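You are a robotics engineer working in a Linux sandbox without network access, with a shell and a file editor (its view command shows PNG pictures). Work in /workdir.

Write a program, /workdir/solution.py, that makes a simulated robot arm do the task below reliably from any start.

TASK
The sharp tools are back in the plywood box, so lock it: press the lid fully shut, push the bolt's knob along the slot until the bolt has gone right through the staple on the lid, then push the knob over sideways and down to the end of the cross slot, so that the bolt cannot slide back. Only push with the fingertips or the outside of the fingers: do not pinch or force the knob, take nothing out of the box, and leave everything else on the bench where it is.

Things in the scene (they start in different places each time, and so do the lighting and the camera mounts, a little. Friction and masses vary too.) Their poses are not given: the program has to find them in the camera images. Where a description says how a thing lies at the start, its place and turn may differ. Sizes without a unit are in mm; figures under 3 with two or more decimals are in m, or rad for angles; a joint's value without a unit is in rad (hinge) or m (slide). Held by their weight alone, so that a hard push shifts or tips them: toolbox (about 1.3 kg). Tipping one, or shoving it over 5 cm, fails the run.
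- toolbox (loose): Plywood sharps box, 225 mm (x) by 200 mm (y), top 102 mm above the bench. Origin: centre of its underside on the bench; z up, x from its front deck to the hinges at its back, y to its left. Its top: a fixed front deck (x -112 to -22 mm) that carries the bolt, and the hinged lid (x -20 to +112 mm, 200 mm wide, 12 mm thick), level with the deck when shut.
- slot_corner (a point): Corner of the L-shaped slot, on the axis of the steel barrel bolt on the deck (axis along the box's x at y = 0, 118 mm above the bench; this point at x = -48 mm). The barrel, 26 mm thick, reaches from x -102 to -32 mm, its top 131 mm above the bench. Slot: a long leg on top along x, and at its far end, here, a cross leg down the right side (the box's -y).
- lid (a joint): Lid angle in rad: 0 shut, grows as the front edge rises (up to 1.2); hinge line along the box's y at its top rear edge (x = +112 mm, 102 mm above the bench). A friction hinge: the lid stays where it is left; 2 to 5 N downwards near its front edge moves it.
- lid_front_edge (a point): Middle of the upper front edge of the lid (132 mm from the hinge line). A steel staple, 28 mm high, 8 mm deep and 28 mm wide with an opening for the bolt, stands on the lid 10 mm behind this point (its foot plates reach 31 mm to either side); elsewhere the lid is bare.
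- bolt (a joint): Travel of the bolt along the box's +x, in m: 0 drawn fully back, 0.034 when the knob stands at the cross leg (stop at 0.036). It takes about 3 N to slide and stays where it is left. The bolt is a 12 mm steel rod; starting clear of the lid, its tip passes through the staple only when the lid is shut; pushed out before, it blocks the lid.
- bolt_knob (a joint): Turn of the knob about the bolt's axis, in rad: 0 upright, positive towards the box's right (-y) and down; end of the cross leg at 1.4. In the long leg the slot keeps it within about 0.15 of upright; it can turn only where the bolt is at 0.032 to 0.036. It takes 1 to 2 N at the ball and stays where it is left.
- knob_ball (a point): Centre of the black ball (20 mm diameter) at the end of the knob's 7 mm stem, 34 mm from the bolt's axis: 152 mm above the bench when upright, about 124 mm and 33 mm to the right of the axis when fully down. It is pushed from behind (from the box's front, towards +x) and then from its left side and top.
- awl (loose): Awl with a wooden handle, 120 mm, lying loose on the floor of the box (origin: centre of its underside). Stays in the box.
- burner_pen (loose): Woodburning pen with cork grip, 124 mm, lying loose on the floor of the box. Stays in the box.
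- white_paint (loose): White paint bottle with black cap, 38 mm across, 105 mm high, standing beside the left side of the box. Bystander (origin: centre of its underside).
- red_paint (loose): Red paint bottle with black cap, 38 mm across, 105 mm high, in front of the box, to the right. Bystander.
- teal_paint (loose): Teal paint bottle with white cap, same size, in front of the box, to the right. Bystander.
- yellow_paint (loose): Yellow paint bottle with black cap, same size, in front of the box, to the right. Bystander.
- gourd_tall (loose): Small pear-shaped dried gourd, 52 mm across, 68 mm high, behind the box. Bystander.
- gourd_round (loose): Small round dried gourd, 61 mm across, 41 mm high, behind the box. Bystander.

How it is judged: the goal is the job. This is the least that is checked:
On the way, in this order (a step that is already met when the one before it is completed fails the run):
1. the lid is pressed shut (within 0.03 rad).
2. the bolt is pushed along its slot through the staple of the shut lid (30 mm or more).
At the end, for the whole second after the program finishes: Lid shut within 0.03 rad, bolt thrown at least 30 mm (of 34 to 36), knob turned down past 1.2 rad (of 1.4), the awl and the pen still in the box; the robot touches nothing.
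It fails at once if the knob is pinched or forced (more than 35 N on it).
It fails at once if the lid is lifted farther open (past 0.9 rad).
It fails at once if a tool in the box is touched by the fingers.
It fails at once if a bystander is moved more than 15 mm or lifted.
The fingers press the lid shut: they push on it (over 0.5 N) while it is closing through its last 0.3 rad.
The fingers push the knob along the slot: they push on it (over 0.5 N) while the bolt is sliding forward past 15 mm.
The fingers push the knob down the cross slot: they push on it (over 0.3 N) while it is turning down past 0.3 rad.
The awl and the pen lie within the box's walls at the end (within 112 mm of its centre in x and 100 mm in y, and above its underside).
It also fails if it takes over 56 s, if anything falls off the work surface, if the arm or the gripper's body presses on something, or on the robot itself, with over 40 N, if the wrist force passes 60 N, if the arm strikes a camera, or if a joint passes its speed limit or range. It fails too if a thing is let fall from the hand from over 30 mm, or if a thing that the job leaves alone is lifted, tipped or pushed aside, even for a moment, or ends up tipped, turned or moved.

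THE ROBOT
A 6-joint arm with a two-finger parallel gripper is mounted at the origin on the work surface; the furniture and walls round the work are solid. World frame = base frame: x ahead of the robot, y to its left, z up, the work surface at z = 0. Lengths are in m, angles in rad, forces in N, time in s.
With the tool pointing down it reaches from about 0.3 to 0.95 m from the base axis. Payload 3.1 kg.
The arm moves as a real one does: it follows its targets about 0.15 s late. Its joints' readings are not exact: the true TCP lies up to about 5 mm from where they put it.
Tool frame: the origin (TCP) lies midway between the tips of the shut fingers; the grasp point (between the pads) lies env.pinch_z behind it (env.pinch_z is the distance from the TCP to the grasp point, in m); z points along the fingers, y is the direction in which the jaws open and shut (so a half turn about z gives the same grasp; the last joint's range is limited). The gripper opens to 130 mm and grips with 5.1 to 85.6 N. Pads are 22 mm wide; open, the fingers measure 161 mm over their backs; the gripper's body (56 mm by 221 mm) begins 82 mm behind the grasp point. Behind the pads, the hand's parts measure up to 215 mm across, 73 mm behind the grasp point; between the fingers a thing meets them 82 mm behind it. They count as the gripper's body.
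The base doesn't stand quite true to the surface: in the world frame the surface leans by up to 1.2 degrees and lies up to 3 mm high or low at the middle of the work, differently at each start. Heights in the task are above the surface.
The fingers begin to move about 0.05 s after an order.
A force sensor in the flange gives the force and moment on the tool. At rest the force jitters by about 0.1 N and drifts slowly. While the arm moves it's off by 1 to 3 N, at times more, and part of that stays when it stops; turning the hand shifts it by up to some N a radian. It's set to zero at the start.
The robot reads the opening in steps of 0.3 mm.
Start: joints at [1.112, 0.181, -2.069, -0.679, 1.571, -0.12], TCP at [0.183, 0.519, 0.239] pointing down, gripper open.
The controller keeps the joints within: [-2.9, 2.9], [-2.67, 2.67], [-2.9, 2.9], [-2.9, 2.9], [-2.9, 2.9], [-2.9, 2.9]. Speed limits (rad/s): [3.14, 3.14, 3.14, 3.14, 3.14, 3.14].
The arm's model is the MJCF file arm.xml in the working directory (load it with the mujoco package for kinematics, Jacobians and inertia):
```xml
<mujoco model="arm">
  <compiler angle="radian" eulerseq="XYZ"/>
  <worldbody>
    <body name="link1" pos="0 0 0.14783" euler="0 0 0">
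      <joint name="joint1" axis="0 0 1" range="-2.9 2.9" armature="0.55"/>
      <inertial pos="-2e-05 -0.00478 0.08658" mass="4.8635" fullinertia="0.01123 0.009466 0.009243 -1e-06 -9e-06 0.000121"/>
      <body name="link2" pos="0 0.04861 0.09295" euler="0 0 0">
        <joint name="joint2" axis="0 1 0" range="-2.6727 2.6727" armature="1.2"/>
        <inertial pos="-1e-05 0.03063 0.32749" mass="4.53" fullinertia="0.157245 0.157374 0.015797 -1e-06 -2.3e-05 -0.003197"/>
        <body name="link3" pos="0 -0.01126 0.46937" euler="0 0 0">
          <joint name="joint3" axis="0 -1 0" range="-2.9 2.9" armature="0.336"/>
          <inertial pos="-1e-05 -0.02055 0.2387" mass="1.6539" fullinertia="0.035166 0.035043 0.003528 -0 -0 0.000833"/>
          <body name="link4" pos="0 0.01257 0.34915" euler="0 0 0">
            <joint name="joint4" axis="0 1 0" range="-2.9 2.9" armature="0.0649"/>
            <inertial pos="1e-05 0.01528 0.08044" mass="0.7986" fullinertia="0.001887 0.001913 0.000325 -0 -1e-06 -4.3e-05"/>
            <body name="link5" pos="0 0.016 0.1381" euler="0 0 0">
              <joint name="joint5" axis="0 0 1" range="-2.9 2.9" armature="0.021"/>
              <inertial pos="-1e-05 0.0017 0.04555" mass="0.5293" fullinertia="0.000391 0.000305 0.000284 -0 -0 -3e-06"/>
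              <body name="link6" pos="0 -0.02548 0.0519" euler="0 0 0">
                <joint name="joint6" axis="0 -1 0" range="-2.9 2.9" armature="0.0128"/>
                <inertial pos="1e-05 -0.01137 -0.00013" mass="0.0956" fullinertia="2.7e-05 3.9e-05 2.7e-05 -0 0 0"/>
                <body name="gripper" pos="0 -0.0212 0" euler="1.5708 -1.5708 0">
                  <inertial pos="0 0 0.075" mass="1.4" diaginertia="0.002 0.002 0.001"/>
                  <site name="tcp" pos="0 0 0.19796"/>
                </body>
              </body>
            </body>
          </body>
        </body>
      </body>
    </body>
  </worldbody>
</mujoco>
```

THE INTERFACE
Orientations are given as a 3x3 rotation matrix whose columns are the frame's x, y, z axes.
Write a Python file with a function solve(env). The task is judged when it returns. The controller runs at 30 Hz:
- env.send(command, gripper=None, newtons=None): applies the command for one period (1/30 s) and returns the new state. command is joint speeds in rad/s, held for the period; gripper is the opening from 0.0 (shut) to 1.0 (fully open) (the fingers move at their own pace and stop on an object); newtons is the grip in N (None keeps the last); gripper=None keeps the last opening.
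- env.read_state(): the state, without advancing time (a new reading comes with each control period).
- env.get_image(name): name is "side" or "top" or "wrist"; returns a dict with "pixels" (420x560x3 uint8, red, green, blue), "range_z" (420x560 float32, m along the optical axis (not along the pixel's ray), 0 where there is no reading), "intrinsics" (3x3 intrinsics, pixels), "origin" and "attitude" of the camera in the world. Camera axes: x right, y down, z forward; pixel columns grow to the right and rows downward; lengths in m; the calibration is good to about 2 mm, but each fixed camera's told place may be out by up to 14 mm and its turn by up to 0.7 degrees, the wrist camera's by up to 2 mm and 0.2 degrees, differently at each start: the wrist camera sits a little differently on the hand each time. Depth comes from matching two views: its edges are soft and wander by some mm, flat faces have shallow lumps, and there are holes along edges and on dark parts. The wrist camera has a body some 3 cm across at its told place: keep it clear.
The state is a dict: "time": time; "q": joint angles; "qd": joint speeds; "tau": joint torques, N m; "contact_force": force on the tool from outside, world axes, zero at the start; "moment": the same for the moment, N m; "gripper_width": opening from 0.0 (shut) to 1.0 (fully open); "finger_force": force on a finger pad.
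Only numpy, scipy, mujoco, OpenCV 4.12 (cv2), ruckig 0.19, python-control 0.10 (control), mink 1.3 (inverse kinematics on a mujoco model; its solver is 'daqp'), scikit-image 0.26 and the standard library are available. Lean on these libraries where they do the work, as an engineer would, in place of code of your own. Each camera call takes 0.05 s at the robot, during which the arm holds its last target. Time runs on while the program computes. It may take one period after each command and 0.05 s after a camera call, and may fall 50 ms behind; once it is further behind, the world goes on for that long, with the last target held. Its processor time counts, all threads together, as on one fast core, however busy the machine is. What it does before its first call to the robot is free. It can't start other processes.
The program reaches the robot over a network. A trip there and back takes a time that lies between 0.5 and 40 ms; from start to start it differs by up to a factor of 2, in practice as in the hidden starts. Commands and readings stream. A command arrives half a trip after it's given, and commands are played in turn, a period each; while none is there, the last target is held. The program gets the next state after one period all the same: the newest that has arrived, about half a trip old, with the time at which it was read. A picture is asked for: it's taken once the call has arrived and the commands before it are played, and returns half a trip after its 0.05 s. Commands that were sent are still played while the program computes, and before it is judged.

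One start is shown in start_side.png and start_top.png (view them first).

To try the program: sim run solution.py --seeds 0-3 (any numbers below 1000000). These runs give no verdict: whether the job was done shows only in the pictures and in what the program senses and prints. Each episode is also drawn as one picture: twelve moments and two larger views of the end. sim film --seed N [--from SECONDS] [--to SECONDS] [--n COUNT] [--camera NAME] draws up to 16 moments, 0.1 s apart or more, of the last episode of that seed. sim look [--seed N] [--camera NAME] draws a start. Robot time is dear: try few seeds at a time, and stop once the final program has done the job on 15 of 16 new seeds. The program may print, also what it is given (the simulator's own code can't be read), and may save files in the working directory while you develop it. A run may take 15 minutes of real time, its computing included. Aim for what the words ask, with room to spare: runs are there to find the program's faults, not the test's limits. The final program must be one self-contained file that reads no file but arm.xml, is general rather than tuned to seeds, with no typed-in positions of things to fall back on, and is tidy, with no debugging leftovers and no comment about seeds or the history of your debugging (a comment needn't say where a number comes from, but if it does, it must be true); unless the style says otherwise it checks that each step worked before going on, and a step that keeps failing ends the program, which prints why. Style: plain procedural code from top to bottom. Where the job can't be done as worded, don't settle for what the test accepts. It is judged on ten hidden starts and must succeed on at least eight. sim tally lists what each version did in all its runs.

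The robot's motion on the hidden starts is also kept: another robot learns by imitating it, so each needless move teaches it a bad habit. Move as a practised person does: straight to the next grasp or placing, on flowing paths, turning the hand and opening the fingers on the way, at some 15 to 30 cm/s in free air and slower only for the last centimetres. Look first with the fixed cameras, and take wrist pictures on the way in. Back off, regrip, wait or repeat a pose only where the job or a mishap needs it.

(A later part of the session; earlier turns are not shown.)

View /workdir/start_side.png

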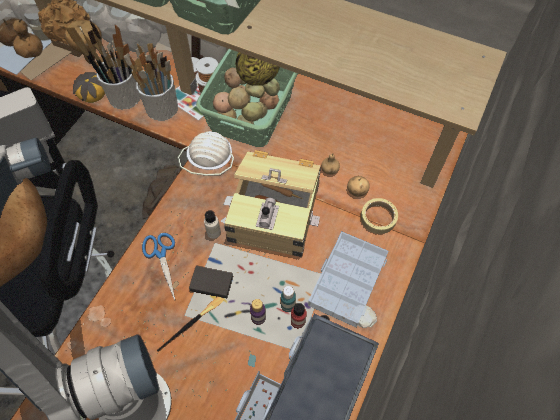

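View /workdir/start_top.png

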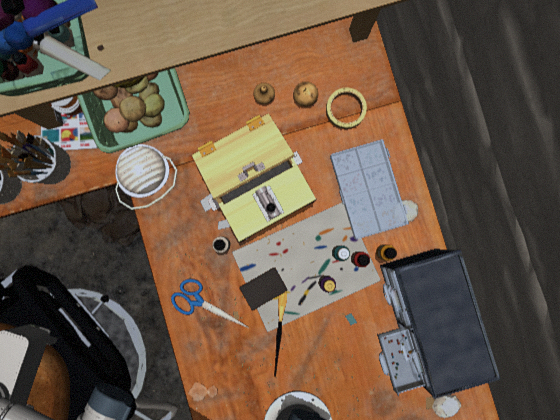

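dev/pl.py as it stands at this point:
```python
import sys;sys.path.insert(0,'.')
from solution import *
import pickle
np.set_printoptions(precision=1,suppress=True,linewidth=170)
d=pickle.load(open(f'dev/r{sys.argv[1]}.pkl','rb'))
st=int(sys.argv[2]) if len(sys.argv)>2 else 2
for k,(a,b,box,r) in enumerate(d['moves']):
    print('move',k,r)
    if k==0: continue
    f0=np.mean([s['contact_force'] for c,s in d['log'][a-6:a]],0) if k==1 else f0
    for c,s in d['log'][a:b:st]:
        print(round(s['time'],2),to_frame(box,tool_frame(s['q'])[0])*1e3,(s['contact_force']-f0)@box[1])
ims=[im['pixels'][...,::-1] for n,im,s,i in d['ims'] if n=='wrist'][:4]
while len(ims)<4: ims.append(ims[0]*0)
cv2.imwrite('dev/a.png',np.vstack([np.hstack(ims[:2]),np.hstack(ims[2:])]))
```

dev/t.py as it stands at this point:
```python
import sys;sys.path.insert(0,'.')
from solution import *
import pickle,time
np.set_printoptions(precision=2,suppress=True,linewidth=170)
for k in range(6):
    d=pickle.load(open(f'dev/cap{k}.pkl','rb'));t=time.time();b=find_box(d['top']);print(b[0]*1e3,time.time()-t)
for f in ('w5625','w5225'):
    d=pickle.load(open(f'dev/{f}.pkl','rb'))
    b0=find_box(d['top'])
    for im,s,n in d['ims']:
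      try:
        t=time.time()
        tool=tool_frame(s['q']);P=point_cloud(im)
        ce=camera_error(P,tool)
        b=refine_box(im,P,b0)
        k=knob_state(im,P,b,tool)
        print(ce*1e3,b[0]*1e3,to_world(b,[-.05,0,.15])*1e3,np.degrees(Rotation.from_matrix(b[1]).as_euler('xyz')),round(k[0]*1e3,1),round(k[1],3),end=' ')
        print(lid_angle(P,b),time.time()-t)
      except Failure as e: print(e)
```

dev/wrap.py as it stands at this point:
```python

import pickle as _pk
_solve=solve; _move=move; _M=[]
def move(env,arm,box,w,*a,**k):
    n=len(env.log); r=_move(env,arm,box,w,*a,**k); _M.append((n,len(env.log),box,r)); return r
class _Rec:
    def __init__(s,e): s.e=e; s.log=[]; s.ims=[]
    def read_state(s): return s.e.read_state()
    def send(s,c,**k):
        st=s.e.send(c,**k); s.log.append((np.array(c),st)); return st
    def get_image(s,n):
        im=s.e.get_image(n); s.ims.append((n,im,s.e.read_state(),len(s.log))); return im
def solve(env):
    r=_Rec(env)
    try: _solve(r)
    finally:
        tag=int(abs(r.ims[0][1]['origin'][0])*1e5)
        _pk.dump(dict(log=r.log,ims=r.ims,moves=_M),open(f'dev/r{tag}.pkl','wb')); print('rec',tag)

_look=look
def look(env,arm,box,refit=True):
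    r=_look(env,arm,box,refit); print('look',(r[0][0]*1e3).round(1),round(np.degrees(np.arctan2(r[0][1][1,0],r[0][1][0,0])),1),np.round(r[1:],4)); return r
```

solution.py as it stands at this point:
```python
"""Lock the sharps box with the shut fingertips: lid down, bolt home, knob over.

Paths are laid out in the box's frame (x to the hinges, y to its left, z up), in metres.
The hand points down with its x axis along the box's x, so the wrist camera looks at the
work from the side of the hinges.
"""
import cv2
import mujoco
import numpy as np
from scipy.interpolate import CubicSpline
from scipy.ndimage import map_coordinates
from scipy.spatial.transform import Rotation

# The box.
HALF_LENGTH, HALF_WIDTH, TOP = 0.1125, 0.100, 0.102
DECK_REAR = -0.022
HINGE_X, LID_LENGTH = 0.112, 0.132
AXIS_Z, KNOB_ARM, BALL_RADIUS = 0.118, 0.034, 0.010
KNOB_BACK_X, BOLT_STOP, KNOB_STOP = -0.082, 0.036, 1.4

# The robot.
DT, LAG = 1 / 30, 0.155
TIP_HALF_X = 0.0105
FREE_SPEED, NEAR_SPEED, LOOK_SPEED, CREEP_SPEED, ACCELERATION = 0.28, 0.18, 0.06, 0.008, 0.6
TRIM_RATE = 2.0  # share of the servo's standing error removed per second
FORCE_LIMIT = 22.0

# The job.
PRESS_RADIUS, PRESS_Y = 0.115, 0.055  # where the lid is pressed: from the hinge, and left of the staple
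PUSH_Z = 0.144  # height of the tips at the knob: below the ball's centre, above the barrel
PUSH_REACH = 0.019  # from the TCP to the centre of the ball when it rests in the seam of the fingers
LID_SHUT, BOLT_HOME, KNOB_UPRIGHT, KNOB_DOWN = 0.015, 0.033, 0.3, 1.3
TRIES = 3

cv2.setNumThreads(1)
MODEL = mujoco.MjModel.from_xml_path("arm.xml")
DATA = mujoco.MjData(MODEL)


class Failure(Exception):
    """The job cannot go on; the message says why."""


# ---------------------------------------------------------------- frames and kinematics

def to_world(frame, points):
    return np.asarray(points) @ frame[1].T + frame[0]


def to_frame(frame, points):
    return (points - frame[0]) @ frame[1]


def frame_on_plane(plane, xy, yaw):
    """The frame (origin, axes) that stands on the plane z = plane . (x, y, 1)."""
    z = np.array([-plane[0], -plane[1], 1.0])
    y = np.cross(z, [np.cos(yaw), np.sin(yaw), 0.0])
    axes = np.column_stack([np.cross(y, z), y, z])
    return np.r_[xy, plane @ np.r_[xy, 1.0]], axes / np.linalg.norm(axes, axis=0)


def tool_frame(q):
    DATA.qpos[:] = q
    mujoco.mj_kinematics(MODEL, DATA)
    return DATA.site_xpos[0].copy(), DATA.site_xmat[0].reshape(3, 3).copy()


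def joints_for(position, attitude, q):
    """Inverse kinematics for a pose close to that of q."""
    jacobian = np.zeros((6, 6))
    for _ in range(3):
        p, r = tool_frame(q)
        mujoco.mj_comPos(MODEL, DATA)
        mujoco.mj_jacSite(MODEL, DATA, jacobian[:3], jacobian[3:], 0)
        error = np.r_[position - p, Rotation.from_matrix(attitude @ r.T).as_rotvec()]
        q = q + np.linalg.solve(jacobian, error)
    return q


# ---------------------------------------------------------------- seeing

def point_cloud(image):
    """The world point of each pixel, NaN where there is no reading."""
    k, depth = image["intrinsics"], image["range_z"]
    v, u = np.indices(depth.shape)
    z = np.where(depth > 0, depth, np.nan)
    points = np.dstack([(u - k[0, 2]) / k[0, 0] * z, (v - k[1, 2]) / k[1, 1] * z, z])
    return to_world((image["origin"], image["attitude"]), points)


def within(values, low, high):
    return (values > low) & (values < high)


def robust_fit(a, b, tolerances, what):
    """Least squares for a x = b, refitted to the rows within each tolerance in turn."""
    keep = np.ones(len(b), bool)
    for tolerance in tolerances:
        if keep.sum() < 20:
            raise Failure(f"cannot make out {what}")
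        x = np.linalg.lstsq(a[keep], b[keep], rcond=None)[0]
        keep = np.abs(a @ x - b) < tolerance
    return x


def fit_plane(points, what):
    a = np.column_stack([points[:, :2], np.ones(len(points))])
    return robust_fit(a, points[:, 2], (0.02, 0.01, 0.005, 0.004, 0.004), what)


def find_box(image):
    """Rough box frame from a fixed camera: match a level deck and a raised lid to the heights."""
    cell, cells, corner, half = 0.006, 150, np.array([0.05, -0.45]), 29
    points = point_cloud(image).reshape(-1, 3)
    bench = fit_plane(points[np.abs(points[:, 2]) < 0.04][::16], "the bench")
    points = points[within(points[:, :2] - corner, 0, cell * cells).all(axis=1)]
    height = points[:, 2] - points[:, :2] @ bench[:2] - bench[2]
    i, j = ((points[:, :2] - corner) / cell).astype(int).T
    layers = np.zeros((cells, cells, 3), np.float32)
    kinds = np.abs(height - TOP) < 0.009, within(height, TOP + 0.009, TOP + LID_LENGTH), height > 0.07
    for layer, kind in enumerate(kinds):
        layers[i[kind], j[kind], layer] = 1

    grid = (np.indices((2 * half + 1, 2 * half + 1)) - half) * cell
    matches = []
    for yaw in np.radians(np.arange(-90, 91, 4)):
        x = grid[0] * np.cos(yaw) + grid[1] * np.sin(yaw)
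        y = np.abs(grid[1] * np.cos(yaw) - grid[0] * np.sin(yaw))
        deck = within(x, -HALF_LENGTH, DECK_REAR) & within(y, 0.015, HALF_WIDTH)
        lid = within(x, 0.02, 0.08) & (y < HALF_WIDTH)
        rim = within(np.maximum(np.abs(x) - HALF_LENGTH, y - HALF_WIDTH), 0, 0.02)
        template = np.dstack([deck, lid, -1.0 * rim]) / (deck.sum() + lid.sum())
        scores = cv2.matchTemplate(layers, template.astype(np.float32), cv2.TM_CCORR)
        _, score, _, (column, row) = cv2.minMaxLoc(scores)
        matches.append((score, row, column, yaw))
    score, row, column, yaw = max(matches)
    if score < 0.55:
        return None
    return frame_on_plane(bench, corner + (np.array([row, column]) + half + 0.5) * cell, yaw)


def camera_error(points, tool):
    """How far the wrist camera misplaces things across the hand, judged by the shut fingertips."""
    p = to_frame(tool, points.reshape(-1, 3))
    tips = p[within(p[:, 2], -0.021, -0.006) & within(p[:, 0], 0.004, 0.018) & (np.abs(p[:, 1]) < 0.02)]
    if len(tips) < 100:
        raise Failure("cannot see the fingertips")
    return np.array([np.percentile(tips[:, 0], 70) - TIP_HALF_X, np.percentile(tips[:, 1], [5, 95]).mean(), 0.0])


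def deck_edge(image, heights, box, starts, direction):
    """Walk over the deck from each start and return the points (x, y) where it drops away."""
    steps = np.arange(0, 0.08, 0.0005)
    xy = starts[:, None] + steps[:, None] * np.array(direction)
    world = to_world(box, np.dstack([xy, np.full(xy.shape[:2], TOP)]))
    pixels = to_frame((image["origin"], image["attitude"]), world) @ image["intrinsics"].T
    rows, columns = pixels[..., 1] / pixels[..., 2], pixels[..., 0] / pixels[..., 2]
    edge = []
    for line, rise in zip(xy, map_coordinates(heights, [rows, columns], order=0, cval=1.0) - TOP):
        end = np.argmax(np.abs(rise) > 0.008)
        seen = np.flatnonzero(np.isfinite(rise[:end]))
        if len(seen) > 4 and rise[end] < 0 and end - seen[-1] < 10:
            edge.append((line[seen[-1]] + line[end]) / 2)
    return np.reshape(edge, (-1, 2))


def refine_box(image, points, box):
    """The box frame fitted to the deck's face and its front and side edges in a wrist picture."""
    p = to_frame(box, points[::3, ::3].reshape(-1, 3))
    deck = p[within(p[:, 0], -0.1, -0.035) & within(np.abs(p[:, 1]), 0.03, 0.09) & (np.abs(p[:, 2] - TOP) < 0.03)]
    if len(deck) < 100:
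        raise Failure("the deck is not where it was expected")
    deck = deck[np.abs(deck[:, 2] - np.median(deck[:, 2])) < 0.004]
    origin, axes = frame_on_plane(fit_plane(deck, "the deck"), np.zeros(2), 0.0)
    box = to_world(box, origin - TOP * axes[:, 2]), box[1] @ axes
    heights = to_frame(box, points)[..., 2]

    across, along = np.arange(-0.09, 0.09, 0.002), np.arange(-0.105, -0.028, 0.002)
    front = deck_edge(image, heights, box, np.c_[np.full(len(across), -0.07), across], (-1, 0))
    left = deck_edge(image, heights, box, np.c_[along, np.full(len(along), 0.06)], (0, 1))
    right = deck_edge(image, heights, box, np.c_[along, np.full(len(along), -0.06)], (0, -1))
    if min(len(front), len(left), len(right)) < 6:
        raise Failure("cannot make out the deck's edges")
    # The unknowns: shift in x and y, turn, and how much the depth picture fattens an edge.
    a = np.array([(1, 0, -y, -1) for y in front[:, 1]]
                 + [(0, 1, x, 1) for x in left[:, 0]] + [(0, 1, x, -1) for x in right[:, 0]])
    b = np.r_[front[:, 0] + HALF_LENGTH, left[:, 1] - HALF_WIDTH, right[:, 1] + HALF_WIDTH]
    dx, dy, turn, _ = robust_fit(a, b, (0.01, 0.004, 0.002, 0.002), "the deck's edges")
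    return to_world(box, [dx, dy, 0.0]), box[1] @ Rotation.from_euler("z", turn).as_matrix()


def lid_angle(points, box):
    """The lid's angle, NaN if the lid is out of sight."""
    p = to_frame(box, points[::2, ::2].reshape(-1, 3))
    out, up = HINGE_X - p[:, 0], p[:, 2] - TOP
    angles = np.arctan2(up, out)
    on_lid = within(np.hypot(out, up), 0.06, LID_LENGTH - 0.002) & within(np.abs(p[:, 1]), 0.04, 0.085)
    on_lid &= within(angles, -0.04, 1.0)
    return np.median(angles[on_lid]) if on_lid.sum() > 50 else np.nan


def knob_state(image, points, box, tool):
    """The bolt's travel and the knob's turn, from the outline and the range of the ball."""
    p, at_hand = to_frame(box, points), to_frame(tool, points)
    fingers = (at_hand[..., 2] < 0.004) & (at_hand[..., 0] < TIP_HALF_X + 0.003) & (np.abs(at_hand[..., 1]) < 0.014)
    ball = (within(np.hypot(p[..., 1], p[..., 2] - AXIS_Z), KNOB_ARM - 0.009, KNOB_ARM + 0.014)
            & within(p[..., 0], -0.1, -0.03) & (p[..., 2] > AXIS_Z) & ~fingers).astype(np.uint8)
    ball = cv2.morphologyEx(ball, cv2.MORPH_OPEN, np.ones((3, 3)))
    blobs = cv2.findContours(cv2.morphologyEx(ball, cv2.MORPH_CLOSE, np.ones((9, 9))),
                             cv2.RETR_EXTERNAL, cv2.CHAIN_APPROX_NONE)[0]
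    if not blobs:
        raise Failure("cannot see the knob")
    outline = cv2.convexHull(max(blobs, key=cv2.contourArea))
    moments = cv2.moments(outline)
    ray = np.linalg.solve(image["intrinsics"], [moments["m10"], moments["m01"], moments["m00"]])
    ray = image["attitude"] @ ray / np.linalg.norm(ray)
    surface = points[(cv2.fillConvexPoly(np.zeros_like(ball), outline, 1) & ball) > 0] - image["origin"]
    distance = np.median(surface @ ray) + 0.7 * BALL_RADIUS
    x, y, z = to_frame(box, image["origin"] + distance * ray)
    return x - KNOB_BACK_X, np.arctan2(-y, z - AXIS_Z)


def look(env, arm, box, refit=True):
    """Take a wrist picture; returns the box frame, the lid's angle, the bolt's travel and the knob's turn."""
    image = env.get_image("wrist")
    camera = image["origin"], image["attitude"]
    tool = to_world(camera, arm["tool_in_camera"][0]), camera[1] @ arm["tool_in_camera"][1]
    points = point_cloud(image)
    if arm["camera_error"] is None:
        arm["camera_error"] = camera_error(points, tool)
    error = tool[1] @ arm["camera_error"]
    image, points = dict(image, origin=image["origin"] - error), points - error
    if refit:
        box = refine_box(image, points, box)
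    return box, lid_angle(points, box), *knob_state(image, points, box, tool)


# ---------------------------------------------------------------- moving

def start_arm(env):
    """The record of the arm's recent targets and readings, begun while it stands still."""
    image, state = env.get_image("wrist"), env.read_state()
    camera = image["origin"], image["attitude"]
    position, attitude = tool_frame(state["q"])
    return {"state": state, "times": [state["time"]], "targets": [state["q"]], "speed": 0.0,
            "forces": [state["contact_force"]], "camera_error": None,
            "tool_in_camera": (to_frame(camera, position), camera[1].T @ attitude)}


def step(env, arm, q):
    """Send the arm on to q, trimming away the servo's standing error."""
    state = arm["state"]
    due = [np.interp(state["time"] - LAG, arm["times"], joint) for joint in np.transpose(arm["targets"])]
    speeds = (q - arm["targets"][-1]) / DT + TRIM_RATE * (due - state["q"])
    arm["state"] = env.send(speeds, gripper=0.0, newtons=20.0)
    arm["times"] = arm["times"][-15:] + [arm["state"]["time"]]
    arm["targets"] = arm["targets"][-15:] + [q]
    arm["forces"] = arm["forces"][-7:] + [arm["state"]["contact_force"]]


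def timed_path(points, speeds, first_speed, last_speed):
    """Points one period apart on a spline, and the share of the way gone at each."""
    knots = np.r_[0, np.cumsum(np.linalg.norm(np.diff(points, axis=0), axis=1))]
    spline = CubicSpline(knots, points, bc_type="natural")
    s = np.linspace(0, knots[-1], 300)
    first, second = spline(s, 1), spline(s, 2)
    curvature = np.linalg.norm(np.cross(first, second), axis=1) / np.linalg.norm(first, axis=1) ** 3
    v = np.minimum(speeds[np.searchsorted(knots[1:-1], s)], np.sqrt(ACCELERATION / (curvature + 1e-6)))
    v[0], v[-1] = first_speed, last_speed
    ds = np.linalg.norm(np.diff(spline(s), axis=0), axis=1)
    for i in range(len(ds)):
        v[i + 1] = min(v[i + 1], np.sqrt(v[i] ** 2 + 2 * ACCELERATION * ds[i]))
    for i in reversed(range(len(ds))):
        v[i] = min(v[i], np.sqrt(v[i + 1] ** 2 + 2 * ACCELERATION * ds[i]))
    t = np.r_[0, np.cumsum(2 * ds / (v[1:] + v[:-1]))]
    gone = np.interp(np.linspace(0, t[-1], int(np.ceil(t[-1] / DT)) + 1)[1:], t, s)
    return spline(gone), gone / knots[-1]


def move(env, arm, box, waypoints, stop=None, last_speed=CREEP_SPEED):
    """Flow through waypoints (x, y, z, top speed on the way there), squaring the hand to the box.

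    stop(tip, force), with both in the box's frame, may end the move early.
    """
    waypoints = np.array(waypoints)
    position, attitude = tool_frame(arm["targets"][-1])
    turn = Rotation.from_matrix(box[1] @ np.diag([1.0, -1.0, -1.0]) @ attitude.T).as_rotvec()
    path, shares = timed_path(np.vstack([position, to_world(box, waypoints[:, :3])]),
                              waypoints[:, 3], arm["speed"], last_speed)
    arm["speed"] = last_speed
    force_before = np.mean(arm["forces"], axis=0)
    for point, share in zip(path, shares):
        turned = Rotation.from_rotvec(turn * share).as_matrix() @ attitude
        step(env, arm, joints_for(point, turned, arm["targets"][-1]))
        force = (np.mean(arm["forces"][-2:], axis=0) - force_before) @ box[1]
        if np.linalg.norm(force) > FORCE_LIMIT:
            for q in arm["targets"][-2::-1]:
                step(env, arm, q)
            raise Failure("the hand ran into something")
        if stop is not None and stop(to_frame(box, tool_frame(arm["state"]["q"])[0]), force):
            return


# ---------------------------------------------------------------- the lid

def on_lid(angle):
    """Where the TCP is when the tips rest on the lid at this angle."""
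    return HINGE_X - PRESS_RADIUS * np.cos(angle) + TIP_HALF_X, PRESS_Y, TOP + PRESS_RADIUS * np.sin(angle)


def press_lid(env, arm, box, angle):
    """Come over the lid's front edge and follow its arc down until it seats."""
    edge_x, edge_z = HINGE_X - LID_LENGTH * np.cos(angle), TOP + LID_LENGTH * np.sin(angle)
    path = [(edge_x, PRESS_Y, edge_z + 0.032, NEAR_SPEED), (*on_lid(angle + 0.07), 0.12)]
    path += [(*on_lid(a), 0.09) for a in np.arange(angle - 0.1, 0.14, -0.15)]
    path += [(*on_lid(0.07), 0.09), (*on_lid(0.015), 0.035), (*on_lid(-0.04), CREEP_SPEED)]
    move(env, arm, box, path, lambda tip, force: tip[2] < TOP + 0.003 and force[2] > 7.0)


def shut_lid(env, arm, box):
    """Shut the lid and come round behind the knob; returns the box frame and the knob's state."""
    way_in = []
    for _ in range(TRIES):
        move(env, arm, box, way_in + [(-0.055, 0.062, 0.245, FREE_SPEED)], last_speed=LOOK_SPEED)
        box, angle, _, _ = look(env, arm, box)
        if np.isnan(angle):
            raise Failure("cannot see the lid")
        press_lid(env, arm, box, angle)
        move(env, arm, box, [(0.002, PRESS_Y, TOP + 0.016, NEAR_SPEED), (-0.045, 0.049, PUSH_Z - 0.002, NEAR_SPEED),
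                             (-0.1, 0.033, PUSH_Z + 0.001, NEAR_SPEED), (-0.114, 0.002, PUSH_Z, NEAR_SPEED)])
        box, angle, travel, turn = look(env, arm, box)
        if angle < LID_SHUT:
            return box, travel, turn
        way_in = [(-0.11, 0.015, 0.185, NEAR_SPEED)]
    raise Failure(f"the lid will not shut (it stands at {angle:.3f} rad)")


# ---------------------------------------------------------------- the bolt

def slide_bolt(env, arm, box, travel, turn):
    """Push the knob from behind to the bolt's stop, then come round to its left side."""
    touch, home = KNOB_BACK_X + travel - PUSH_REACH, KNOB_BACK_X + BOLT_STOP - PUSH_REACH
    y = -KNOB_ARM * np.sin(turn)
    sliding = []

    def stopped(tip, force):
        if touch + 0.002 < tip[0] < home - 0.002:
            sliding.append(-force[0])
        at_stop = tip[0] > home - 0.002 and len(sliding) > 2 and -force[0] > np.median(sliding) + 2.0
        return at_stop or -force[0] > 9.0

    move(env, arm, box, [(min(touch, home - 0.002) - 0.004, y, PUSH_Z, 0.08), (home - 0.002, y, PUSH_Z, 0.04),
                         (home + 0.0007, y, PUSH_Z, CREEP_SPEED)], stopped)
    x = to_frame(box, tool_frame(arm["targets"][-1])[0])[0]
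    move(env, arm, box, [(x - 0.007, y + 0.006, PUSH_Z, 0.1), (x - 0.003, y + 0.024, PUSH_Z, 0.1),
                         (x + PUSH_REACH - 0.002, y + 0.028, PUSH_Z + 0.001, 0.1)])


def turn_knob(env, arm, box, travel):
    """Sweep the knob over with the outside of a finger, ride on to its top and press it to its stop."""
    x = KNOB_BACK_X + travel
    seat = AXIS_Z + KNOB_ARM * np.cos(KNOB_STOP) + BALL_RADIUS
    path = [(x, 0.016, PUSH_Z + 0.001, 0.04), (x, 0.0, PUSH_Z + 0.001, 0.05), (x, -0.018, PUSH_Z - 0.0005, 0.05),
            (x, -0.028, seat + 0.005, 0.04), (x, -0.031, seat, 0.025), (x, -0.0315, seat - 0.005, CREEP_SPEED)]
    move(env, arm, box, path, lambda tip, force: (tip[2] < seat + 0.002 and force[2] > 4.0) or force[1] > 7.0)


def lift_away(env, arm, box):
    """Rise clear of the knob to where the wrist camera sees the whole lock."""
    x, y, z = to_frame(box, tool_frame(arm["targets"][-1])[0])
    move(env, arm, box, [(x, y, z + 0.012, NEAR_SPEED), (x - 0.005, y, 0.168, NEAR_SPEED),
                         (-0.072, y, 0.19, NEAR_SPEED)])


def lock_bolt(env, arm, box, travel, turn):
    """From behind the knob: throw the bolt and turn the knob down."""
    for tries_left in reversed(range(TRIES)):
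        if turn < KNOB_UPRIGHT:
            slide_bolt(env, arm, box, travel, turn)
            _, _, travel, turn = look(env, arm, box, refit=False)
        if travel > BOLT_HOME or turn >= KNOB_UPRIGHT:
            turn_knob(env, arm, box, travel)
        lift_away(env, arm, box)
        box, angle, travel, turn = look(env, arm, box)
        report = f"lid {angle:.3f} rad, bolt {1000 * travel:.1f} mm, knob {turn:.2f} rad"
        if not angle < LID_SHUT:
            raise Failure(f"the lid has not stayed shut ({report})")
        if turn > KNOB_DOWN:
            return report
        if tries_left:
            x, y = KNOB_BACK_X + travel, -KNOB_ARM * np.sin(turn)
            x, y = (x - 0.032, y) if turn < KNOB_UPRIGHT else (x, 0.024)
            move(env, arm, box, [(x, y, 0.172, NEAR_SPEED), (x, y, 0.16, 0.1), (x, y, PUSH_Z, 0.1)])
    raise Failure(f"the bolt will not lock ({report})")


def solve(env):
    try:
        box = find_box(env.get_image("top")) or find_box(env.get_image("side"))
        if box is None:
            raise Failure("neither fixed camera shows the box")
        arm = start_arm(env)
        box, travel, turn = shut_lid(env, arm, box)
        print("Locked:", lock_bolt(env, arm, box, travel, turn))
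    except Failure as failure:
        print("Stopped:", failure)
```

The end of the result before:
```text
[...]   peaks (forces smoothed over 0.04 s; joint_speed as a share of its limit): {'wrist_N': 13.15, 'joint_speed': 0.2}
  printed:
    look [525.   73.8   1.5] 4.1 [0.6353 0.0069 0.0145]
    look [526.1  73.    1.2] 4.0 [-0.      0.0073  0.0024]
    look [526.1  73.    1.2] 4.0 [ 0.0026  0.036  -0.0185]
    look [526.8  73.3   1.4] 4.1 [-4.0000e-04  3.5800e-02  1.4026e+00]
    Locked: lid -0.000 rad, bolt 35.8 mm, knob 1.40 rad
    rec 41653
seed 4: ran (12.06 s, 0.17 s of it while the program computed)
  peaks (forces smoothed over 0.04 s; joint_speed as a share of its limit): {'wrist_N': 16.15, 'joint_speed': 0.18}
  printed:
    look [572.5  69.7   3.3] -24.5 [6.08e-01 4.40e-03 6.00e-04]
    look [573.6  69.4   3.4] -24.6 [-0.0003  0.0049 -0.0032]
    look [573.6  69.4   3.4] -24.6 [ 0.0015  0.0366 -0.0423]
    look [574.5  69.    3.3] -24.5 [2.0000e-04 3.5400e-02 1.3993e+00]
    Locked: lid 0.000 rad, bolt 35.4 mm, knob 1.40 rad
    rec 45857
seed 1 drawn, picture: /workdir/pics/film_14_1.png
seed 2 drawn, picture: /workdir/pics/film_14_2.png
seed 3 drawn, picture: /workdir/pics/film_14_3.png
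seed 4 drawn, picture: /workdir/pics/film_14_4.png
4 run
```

```bash
cd /workdir; python3 dev/pl.py 45857 2; cat > dev/pl2.py <<'E'
import sys;sys.path.insert(0,'.')
from solution import *
import pickle
try:
    import matplotlib;matplotlib.use('Agg');import matplotlib.pyplot as plt
except Exception as e: print(e);sys.exit()
fig,ax=plt.subplots(2,2,figsize=(15,10))
for tag in sys.argv[1:]:
    d=pickle.load(open(f'dev/r{tag}.pkl','rb'));box=d['moves'][3][2]
    t=np.array([s['time'] for c,s in d['log']]);p=np.array([to_frame(box,tool_frame(s['q'])[0]) for c,s in d['log']])*1e3
    ax[0,0].plot(p[:,0],p[:,1]);ax[0,1].plot(p[:,0],p[:,2]);ax[1,0].plot(t[1:],np.linalg.norm(np.diff(p,axis=0),axis=1)/np.diff(t));ax[1,1].plot(t,[np.linalg.norm(s['contact_force']) for c,s in d['log']])
ax[0,0].set_xlim(-140,80);ax[0,0].set_ylim(-60,120);ax[0,1].set_xlim(-140,80)
plt.savefig('dev/b.png')
E
python3 dev/pl2.py 46171 42607 41653 45857
```

View /workdir/pics/film_14_4.png

```text
move 0 None
move 1 None
2.62 [-67.2  65.6 230.4] [ 1.1 -0.6  0.9]
2.68 [-63.7  65.2 230.3] [-2.2  0.3  1.2]
2.75 [-60.3  65.3 229.9] [-1.9  0.3  0.8]
2.82 [-56.2  66.7 228.9] [-3.3  3.1  1.2]
2.88 [-48.   65.  227.1] [-2.5  1.2  1.1]
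2.95 [-38.1  62.6 224.4] [-2.1  1.8  0.5]
3.02 [-26.9  60.3 221.3] [-2.  -0.2  0.3]
3.08 [-15.6  58.  217.6] [-1.   0.9 -0.5]
3.15 [ -5.   55.4 213.4] [-1.   1.2  1.1]
3.22 [  4.3  53.1 209.3] [0.3 1.6 1.2]
3.28 [ 11.2  53.3 205.2] [-0.4  1.5  1.3]
3.35 [ 17.8  53.3 200.8] [0.1 2.  1.4]
3.42 [ 23.5  53.8 195.8] [0.9 0.4 0.5]
3.48 [ 28.3  54.4 190.1] [0.1 1.9 0.2]
3.55 [ 31.4  54.9 184. ] [-0.7  0.1 -0.7]
3.62 [ 33.6  56.  179.6] [0.5 2.  0.9]
3.68 [ 32.7  55.8 174.1] [-0.3  0.6  0.2]
3.75 [ 29.8  55.3 168.5] [-0.9  0.8  1. ]
3.82 [ 26.8  55.3 163.8] [-0.3  0.2  3.1]
3.88 [ 23.4  55.3 158.5] [ 0.9  0.5 -0.2]
3.95 [ 20.2  55.2 152.8] [ 0.4 -0.2  1.1]
4.02 [ 17.2  55.2 146.9] [2.  0.3 0.3]
4.08 [ 14.6  55.2 141. ] [ 1.  -0.3  0.3]
4.15 [ 12.4  55.2 135.1] [ 0.7 -1.1  1.5]
4.22 [ 10.5  55.3 129.3] [2.5 0.6 1.7]
4.28 [  9.1  55.3 123.5] [ 1.5  0.2 -0.4]
4.35 [  8.   55.3 117.8] [0.7 0.1 0.7]
4.42 [  7.1  55.2 113. ] [0.2 0.9 1.5]
4.48 [  6.9  55.2 109.7] [0.2 0.3 0.7]
4.55 [  6.8  55.2 107.1] [0.1 1.1 0.8]
4.62 [  6.8  55.2 105. ] [0.2 0.9 1.1]
4.68 [  6.9  55.3 104. ] [-5.4 -3.1  9.1]
move 2 None
4.75 [  7.2  55.5 104. ] [-7.  -3.8 14.5]
4.82 [  7.5  55.6 104. ] [-6.8 -4.1 15.1]
4.88 [  7.4  55.6 104. ] [-5.8 -3.7 12.6]
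4.95 [  6.3  55.2 104.3] [-1.7  0.2 -1. ]
5.02 [  4.1  54.8 107.5] [-0.1  0.9 -1.7]
5.08 [  1.4  54.8 114.1] [-0.7  3.  -0.5]
5.15 [ -3.2  54.4 121.5] [-0.6  2.3 -0.2]
5.22 [-10.3  53.6 128.3] [ 1.5  0.9 -0.1]
5.28 [-19.4  52.5 133.8] [-0.3  0.8  1.4]
5.35 [-29.8  51.2 137.8] [-1.2 -0.6 -0.3]
5.42 [-41.4  49.5 140.2] [-1.3  0.8 -0.2]
5.48 [-53.   48.1 142. ] [ 0.5  0.  -0.7]
5.55 [-64.5  46.6 143.4] [-0.8  0.9 -0.2]
5.62 [-76.3  44.8 144.3] [-0.6  1.1  0.5]
5.68 [-87.8  42.8 144.8] [-0.3  1.5  1. ]
5.75 [-96.2  38.  144.9] [-0.4  1.   0.7]
5.82 [-103.2   31.6  144.8] [-1.3 -0.2  1.2]
5.88 [-108.2   23.8  144.6] [-2.2 -0.6  0.2]
5.95 [-111.5   16.3  144.5] [-1.6 -0.9 -0.6]
move 3 None
6.08 [-113.7    4.1  144.5] [-0.9  0.2  0. ]
6.15 [-113.     1.1  144.6] [-0.1 -0.5 -1. ]
6.22 [-112.3    0.2  144.7] [0.1 1.1 0.5]
6.28 [-111.3   -0.3  144.6] [-2.3 -0.8  0.1]
6.35 [-107.6    0.4  145.1] [-1.7 -1.4  0.4]
6.42 [-102.9   -0.1  145.2] [0.  0.1 0.3]
6.48 [-99.  -1. 145.] [-1.3  0.3 -0.3]
6.55 [-95.9  -1.5 144.6] [-3.2  0.3  2.9]
6.62 [-93.7  -0.9 144.3] [-3.5 -0.9  3. ]
6.68 [-91.5  -0.1 144.2] [-3.8 -0.6  2.9]
6.75 [-88.5  -0.1 144.1] [-3.4 -0.1  3.2]
6.82 [-85.7  -0.1 144.1] [-3.6  0.9  2.5]
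6.88 [-82.9  -0.1 144.1] [-2.9  0.9  2.8]
6.95 [-80.2  -0.1 144. ] [-3.3  1.2  4.1]
7.02 [-77.5  -0.1 144. ] [-3.3  1.2  3.5]
7.08 [-74.8  -0.2 144. ] [-3.3  1.   2.8]
7.15 [-72.2  -0.2 144. ] [-2.9  0.9  3.3]
7.22 [-69.6  -0.2 144. ] [-2.8  1.4  3.2]
7.28 [-67.7  -0.3 144. ] [-2.3  2.2  3.5]
7.35 [-66.7  -0.3 143.9] [-2.9  2.2  3.4]
7.42 [-65.9  -0.3 143.9] [-3.3  2.3  3. ]
7.48 [-65.5  -0.3 143.8] [-6.1  1.2  5.3]
move 4 None
7.52 [-65.4  -0.3 143.8] [-7.9  0.8  5.9]
7.58 [-65.   -0.2 143.8] [-6.2  0.6  4.8]
7.65 [-65.   -0.2 143.8] [-5.5  0.   4.7]
7.72 [-65.6   0.5 143.7] [-0.8  0.4 -0.4]
7.78 [-66.3   1.4 143.7] [ 0.7  0.5 -0.5]
7.85 [-69.    5.9 143.5] [-0.8  0.1  0.4]
7.92 [-69.9  12.4 143.6] [-1.5  1.6  0.4]
7.98 [-69.7  20.2 143.8] [-2.2  1.6 -0.1]
8.05 [-66.5  24.9 144.1] [-0.7  0.6  0.2]
8.12 [-61.8  27.8 144.4] [-0.4  0.  -0.6]
8.18 [-57.   29.6 144.7] [-0.1  0.2 -0.1]
move 5 None
8.28 [-51.3  29.7 145. ] [-0.7  1.3  1. ]
8.35 [-49.2  28.7 145. ] [-1.2  1.3  0.2]
8.42 [-47.9  27.2 145. ] [-1.6  0.5 -0.1]
8.48 [-46.8  25.7 145. ] [-1.8  0.7  0.3]
8.55 [-45.7  24.  145. ] [-0.4  1.1 -0.3]
8.62 [-45.5  21.5 144.5] [0.2 0.7 0.4]
8.68 [-45.6  19.7 144.9] [1.2 1.9 1.3]
8.75 [-45.8  17.  145. ] [-0.6  1.4  0.8]
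8.82 [-45.9  13.4 145. ] [-0.5  1.5  1.2]
8.88 [-45.8   9.5 145. ] [-0.3  2.2  2.1]
8.95 [-45.9   5.7 144.8] [ 0.7  2.3 -0.5]
9.02 [-46.1   2.  144.5] [-0.1  2.5 -1.8]
9.08 [-46.2  -1.4 144.5] [-0.6  2.4 -0.9]
9.15 [-46.   -4.7 144.6] [-0.9  2.9  0.6]
9.22 [-45.5  -8.1 144.9] [-0.7  2.3  1.2]
9.28 [-45.2 -11.4 144.9] [-0.2  0.9 -0.7]
9.35 [-45.  -14.7 144.6] [-1.2  0.8  1.3]
9.42 [-45.  -17.7 144. ] [-1.4  1.4  0.5]
9.48 [-45.  -20.4 143.3] [-0.2  1.1  1.6]
9.55 [-45.  -22.9 142.4] [-0.1  1.2  1.3]
9.62 [-45.1 -25.1 141.6] [-0.1  0.1  0.8]
9.68 [-45.  -27.  140.9] [-0.1  0.9  1.4]
9.75 [-45.  -28.4 139.7] [-0.2  0.7  1. ]
9.82 [-45.1 -29.5 138. ] [0.7 0.3 0.7]
9.88 [-45.1 -30.4 136.2] [-0.6 -0.2  1.5]
9.95 [-45.2 -31.  134.7] [-0.7  0.   2.2]
10.02 [-44.9 -30.9 134.2] [-2.8 -0.6  7. ]
move 6 None
10.05 [-44.8 -30.9 134. ] [-4.6 -0.9  9. ]
10.12 [-44.7 -30.9 133.8] [-4.6 -0.9 10.8]
10.18 [-44.8 -30.9 133.8] [-3.7 -0.2  9.8]
10.25 [-45.9 -31.3 134.8] [0.4 1.9 0.8]
10.32 [-47.8 -32.7 137.5] [-1.2  0.2 -2.8]
10.38 [-47.8 -33.6 144.9] [-0.6  1.  -1.7]
10.45 [-48.1 -35.  154.4] [-0.7  0.8 -0.3]
10.52 [-51.1 -35.  163.8] [-0.4  0.2 -1.3]
10.58 [-55.9 -34.7 172.3] [-0.4 -0.1 -1. ]
10.65 [-60.4 -33.7 179.7] [-0.7 -0.9  0.2]
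```

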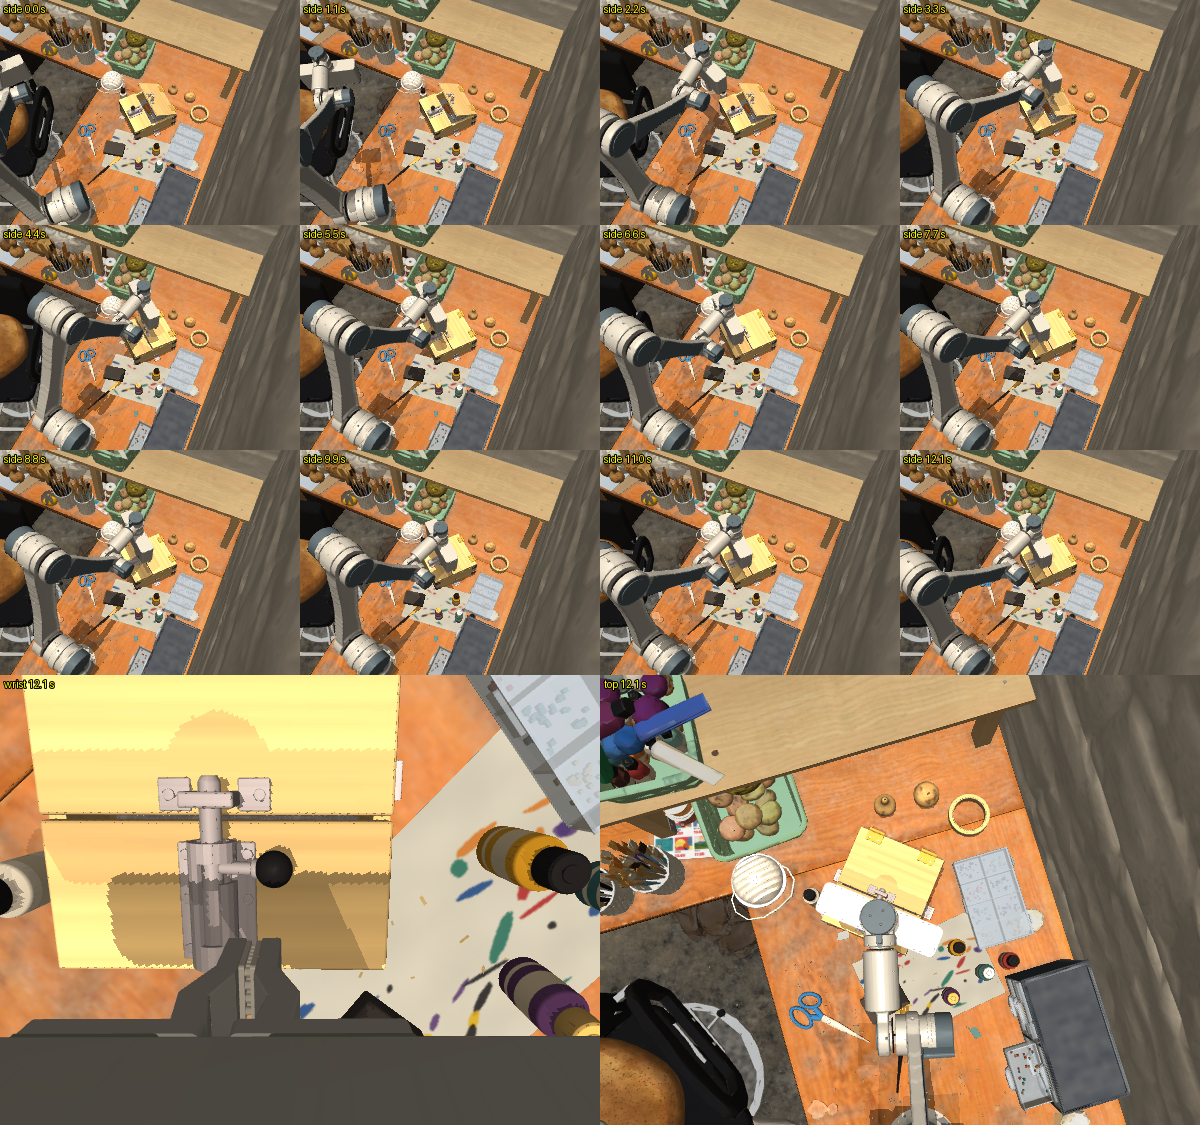

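```bash
cd /workdir; cat > dev/t.py <<'E'
import sys;sys.path.insert(0,'.')
from solution import *
import pickle,glob
np.set_printoptions(precision=1,suppress=True,linewidth=170)
for f in sys.argv[1:] or sorted(glob.glob('dev/r*.pkl')):
    d=pickle.load(open(f,'rb'));M=d['moves']
    def seg(k,extra=0):
        a,b,box,_=M[k];L=d['log'][a:b+extra]
        return np.array([to_frame(box,tool_frame(s['q'])[0]) for c,s in L])*1e3,np.array([s['contact_force']@box[1] for c,s in L])
    p,F=seg(1,4);p2,F2=seg(2);f0=F2[12:].mean(0)
    p3,F3=seg(3,5);p5,F5=seg(5,5)
    print(f,'lid',(F[within(p[:,2],106,135)]-f0).mean(0),'seat %.1f'%p[:,2].min(),'pk %.1f'%np.linalg.norm(F-f0,axis=1).max(),'| bolt',(F3[within(p3[:,0],-88,-70)]-f0).mean(0),'x %.1f pk %.1f'%(p3[:,0].max(),np.linalg.norm(F3-f0,axis=1).max()),'| knob',(F5[within(p5[:,1],-10,15)]-f0).mean(0),'z %.1f pk %.1f'%(p5[:,2].min(),np.linalg.norm(F5-f0,axis=1).max()))
E
python3 dev/t.py
```

View /workdir/dev/b.png

```text
dev/r41653.pkl lid [ 1.6 -0.5  1.1] seat 100.7 pk 14.4 | bolt [-3.1  0.   2.7] x -65.2 pk 8.9 | knob [-0.5  1.2 -0.6] z 131.1 pk 10.0
dev/r42607.pkl lid [ 1.  -0.4  1.3] seat 101.9 pk 12.8 | bolt [-3.3 -0.4  2.9] x -65.0 pk 7.4 | knob [ 0.5  1.1 -0.8] z 132.2 pk 9.7
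dev/r44858.pkl lid [ 0.8 -1.1  0.7] seat 101.2 pk 13.0 | bolt [-3.  -0.6  2.6] x -65.1 pk 6.4 | knob [ 0.3  1.5 -0.2] z 131.5 pk 12.0
dev/r45857.pkl lid [ 1.5 -0.3  0.7] seat 104.0 pk 17.9 | bolt [-2.6  0.4  3. ] x -65.0 pk 9.2 | knob [ 0.   1.6 -0.2] z 133.8 pk 11.6
dev/r46171.pkl lid [1.1 0.4 0.7] seat 100.8 pk 12.5 | bolt [-3.   0.5  2.7] x -64.8 pk 9.4 | knob [-0.1  1.  -0.4] z 131.2 pk 8.4
```

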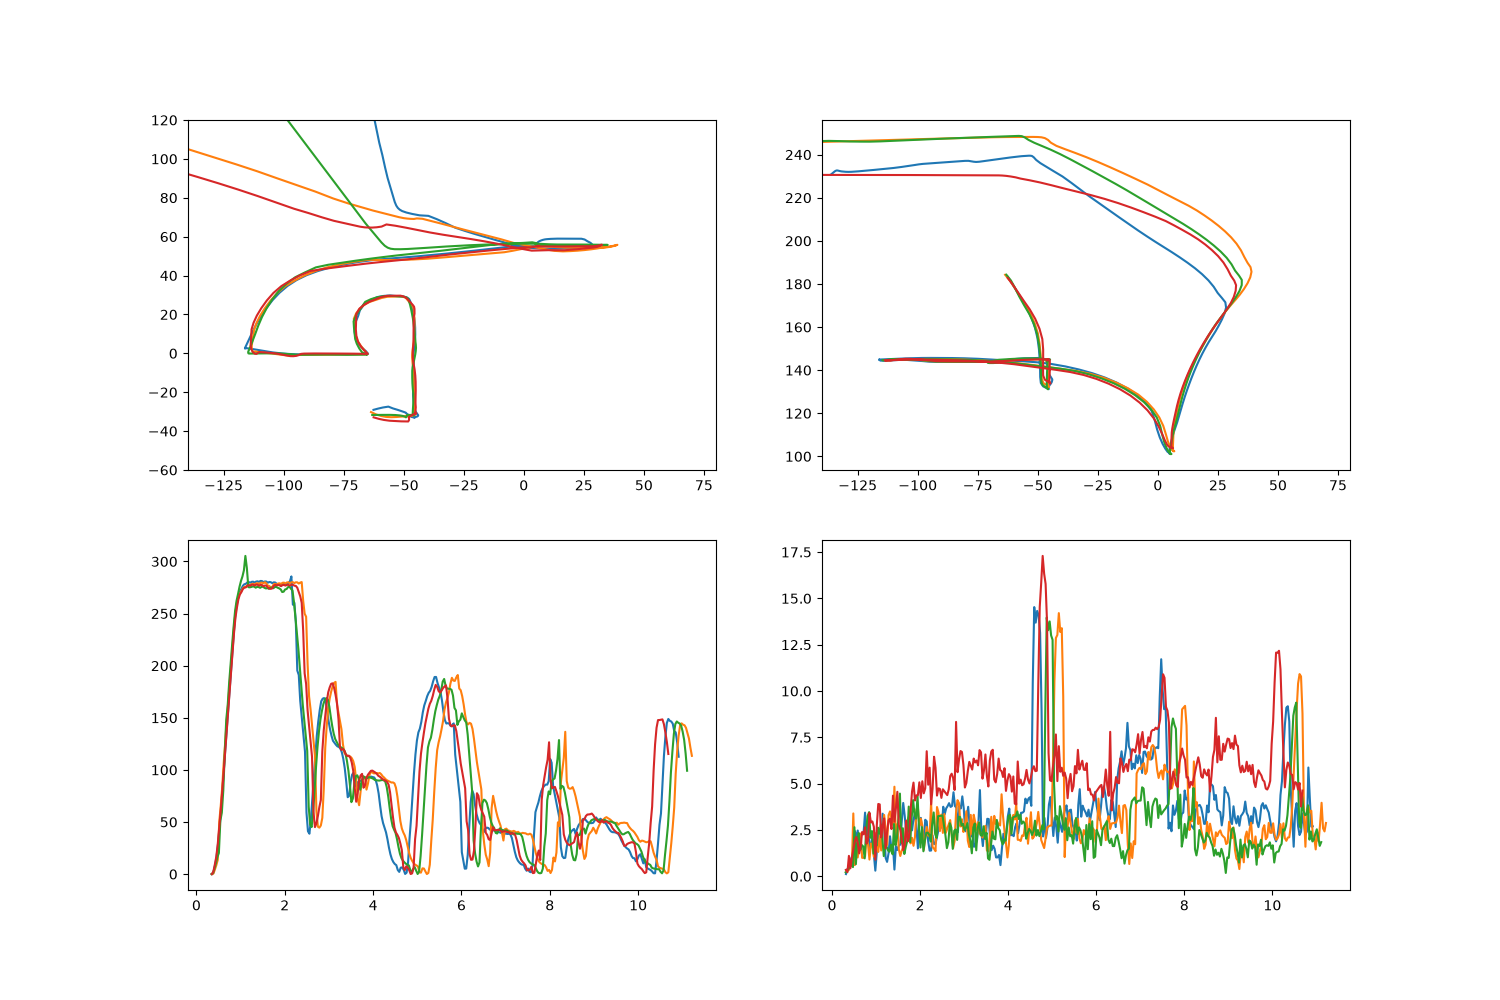

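```bash
cd /workdir; python3 - <<'E'
s=open('solution.py').read()
def rep(a,b):
    global s
    assert a in s,a
    s=s.replace(a,b)
rep('PRESS_Y = 0.115,','PRESS_Y = 0.095,')
rep('FORCE_LIMIT = 22.0','FORCE_LIMIT = 26.0')
rep('may end the move early.','may end the move early; returns whether it did.')
rep('''[0]), force):
            return
''','''[0]), force):
            return True
    return False
''')
rep('''        if stop is not None and stop(to_frame(box, tool_frame(arm["state"]["q"])[0]), force):''','''        if stop is not None and stop(tip_at(box, arm["state"]["q"]), force):''')
rep('x = to_frame(box, tool_frame(arm["targets"][-1])[0])[0]','x = tip_at(box, arm["targets"][-1])[0]')
rep('to_frame(box, tool_frame(arm["targets"][-1])[0])','tip_at(box, arm["targets"][-1])')
rep('''def joints_for(''','''def tip_at(box, q):
    return to_frame(box, tool_frame(q)[0])


def joints_for(''')
rep('''edge_z + 0.032, NEAR_SPEED), (*on_lid(angle + 0.07), 0.12)]''','''edge_z + 0.032, NEAR_SPEED), (*on_lid(angle + 0.09), 0.13)]''')
rep('''np.arange(angle - 0.1, 0.14, -0.15)]''','''np.arange(angle - 0.1, 0.17, -0.15)]''')
rep('''[(*on_lid(0.07), 0.09), (*on_lid(0.015), 0.035), (*on_lid(-0.04), CREEP_SPEED)]
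    move(env, arm, box, path, lambda tip, force: tip[2] < TOP + 0.003 and force[2] > 7.0)
''','''[(*on_lid(0.1), 0.09), (*on_lid(0.03), 0.035), (*on_lid(-0.06), CREEP_SPEED)]
    if move(env, arm, box, path, lambda tip, force: tip[2] < TOP + 0.006 and force[2] > 6.0):
        # The height at which the lid seats shows the wrist camera's error along the fingers.
        error = arm["camera_error"][2] + tip_at(box, arm["state"]["q"])[2] - TOP
        arm["camera_error"][2] = np.clip(error, -0.003, 0.003)
''')
rep('''[(0.002, PRESS_Y, TOP + 0.016, NEAR_SPEED), (-0.045, 0.049, PUSH_Z - 0.002, NEAR_SPEED),''','''[(0.022, PRESS_Y, TOP + 0.015, NEAR_SPEED), (-0.04, 0.049, PUSH_Z - 0.002, NEAR_SPEED),''')
rep('tip[2] < seat + 0.002 and','tip[2] < seat + 0.003 and')
open('solution.py','w').write(s)
E
cat > dev/fault.py <<'E'

_n={'lid':0,'bolt':0,'knob':0}
_pl,_sb,_tk=press_lid,slide_bolt,turn_knob
_mv=move
def _cut(cond):
    global move
    def m(env,arm,box,w,stop=None,**k):
        global move
        move=_mv
        _mv(env,arm,box,w,lambda t,f:cond(t),**k); return False
    move=m
def press_lid(*a):
    _n['lid']+=1
    if _n['lid']==1:_cut(lambda t:t[2]<.128)
    _pl(*a)
def slide_bolt(*a):
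    _n['bolt']+=1
    if _n['bolt']==1:_cut(lambda t:t[0]<-.06 and t[0]>-.082)
    _sb(*a)
def turn_knob(*a):
    _n['knob']+=1
    if _n['knob']==1:_cut(lambda t:t[1]<.005)
    _tk(*a)
E
cat solution.py dev/wrap.py dev/fault.py > runf.py; sim run runf.py --seeds 5;cat solution.py dev/wrap.py > run.py; sim run run.py --seeds 6-8; python3 dev/t.py $(ls -t dev/r*.pkl | head -3)
```

```text
seed 5: ran (20.62 s, 0.15 s of it while the program computed)
  peaks (forces smoothed over 0.04 s; joint_speed as a share of its limit): {'wrist_N': 14.3, 'joint_speed': 0.22}
  printed:
    look [580.2  68.6   2.9] -13.0 [0.4403 0.0007 0.0228]
    look [580.   68.    2.4] -12.9 [0.126  0.002  0.0054]
    look [580.1  68.6   2.8] -12.7 [ 0.1274  0.0017 -0.0058]
    look [580.   67.9   2.3] -12.9 [-0.0005  0.002  -0.0078]
    look [580.   67.9   2.3] -12.9 [ 0.0016  0.0244 -0.0204]
    look [580.3  68.6   2.6] -12.7 [-0.0001  0.0244 -0.0037]
    look [580.3  68.6   2.6] -12.7 [-0.0005  0.0363 -0.0097]
    look [580.4  68.4   2.4] -12.5 [0.0009 0.0361 0.7012]
    look [580.9  67.7   2.5] -12.9 [-8.00e-04  3.61e-02  1.40e+00]
    Locked: lid -0.001 rad, bolt 36.1 mm, knob 1.40 rad
    rec 41927
seed 5 drawn, picture: /workdir/pics/film_15_5.png
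1 run
seed 6: ran (12.37 s, 0.16 s of it while the program computed)
  peaks (forces smoothed over 0.04 s; joint_speed as a share of its limit): {'wrist_N': 8.88, 'joint_speed': 0.18}
  printed:
    look [598.  100.5   5.6] -7.7 [0.4265 0.0086 0.004 ]
    look [599.3 100.3   5. ] -7.8 [-0.0009  0.0088  0.004 ]
    look [599.3 100.3   5. ] -7.8 [ 0.0016  0.0361 -0.0498]
    look [599.8 100.4   4.8] -7.8 [0.0019 0.0354 1.3966]
    Locked: lid 0.002 rad, bolt 35.4 mm, knob 1.40 rad
    rec 44389
seed 7: ran (11.96 s, 0.16 s of it while the program computed)
  peaks (forces smoothed over 0.04 s; joint_speed as a share of its limit): {'wrist_N': 10.31, 'joint_speed': 0.18}
  printed:
    look [529.7 136.8   6.4] -16.3 [0.2987 0.0077 0.0039]
    look [529.9 137.1   5.3] -16.2 [0.0003 0.0082 0.0037]
    look [529.9 137.1   5.3] -16.2 [ 0.0044  0.0371 -0.0524]
    look [531.4 136.6   5.5] -16.2 [-1.0000e-03  3.5300e-02  1.3932e+00]
    Locked: lid -0.001 rad, bolt 35.3 mm, knob 1.39 rad
    rec 42384
seed 8: ran (12.22 s, 0.16 s of it while the program computed)
  peaks (forces smoothed over 0.04 s; joint_speed as a share of its limit): {'wrist_N': 15.6, 'joint_speed': 0.19}
  printed:
    look [541.1  89.5   2.8] 15.9 [0.3243 0.009  0.0147]
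    look [542.1  89.1   2.4] 15.9 [ 0.0003  0.0097 -0.0002]
    look [542.1  89.1   2.4] 15.9 [0.0033 0.0361 0.0547]
    look [542.7  89.6   2.4] 16.0 [5.0000e-04 3.5500e-02 1.3939e+00]
    Locked: lid 0.001 rad, bolt 35.5 mm, knob 1.39 rad
    rec 42758
seed 6 drawn, picture: /workdir/pics/film_18_6.png
seed 7 drawn, picture: /workdir/pics/film_18_7.png
seed 8 drawn, picture: /workdir/pics/film_18_8.png
3 run
dev/r42758.pkl lid [ 1.2 -0.2  1. ] seat 101.7 pk 17.1 | bolt [-2.4  0.8  2.7] x -65.5 pk 6.7 | knob [ 0.8  1.5 -0.3] z 131.7 pk 10.7
dev/r44389.pkl lid [ 1.3 -1.3  1. ] seat 101.3 pk 9.2 | bolt [-3.2 -0.9  2.7] x -65.1 pk 6.5 | knob [ 0.8  0.8 -0.9] z 131.9 pk 8.2
dev/r42384.pkl lid [ 0.8 -0.4  1.4] seat 101.4 pk 11.4 | bolt [-2.8 -0.8  2. ] x -64.7 pk 5.3 | knob [ 0.1  1.7 -0.7] z 132.3 pk 9.1
```

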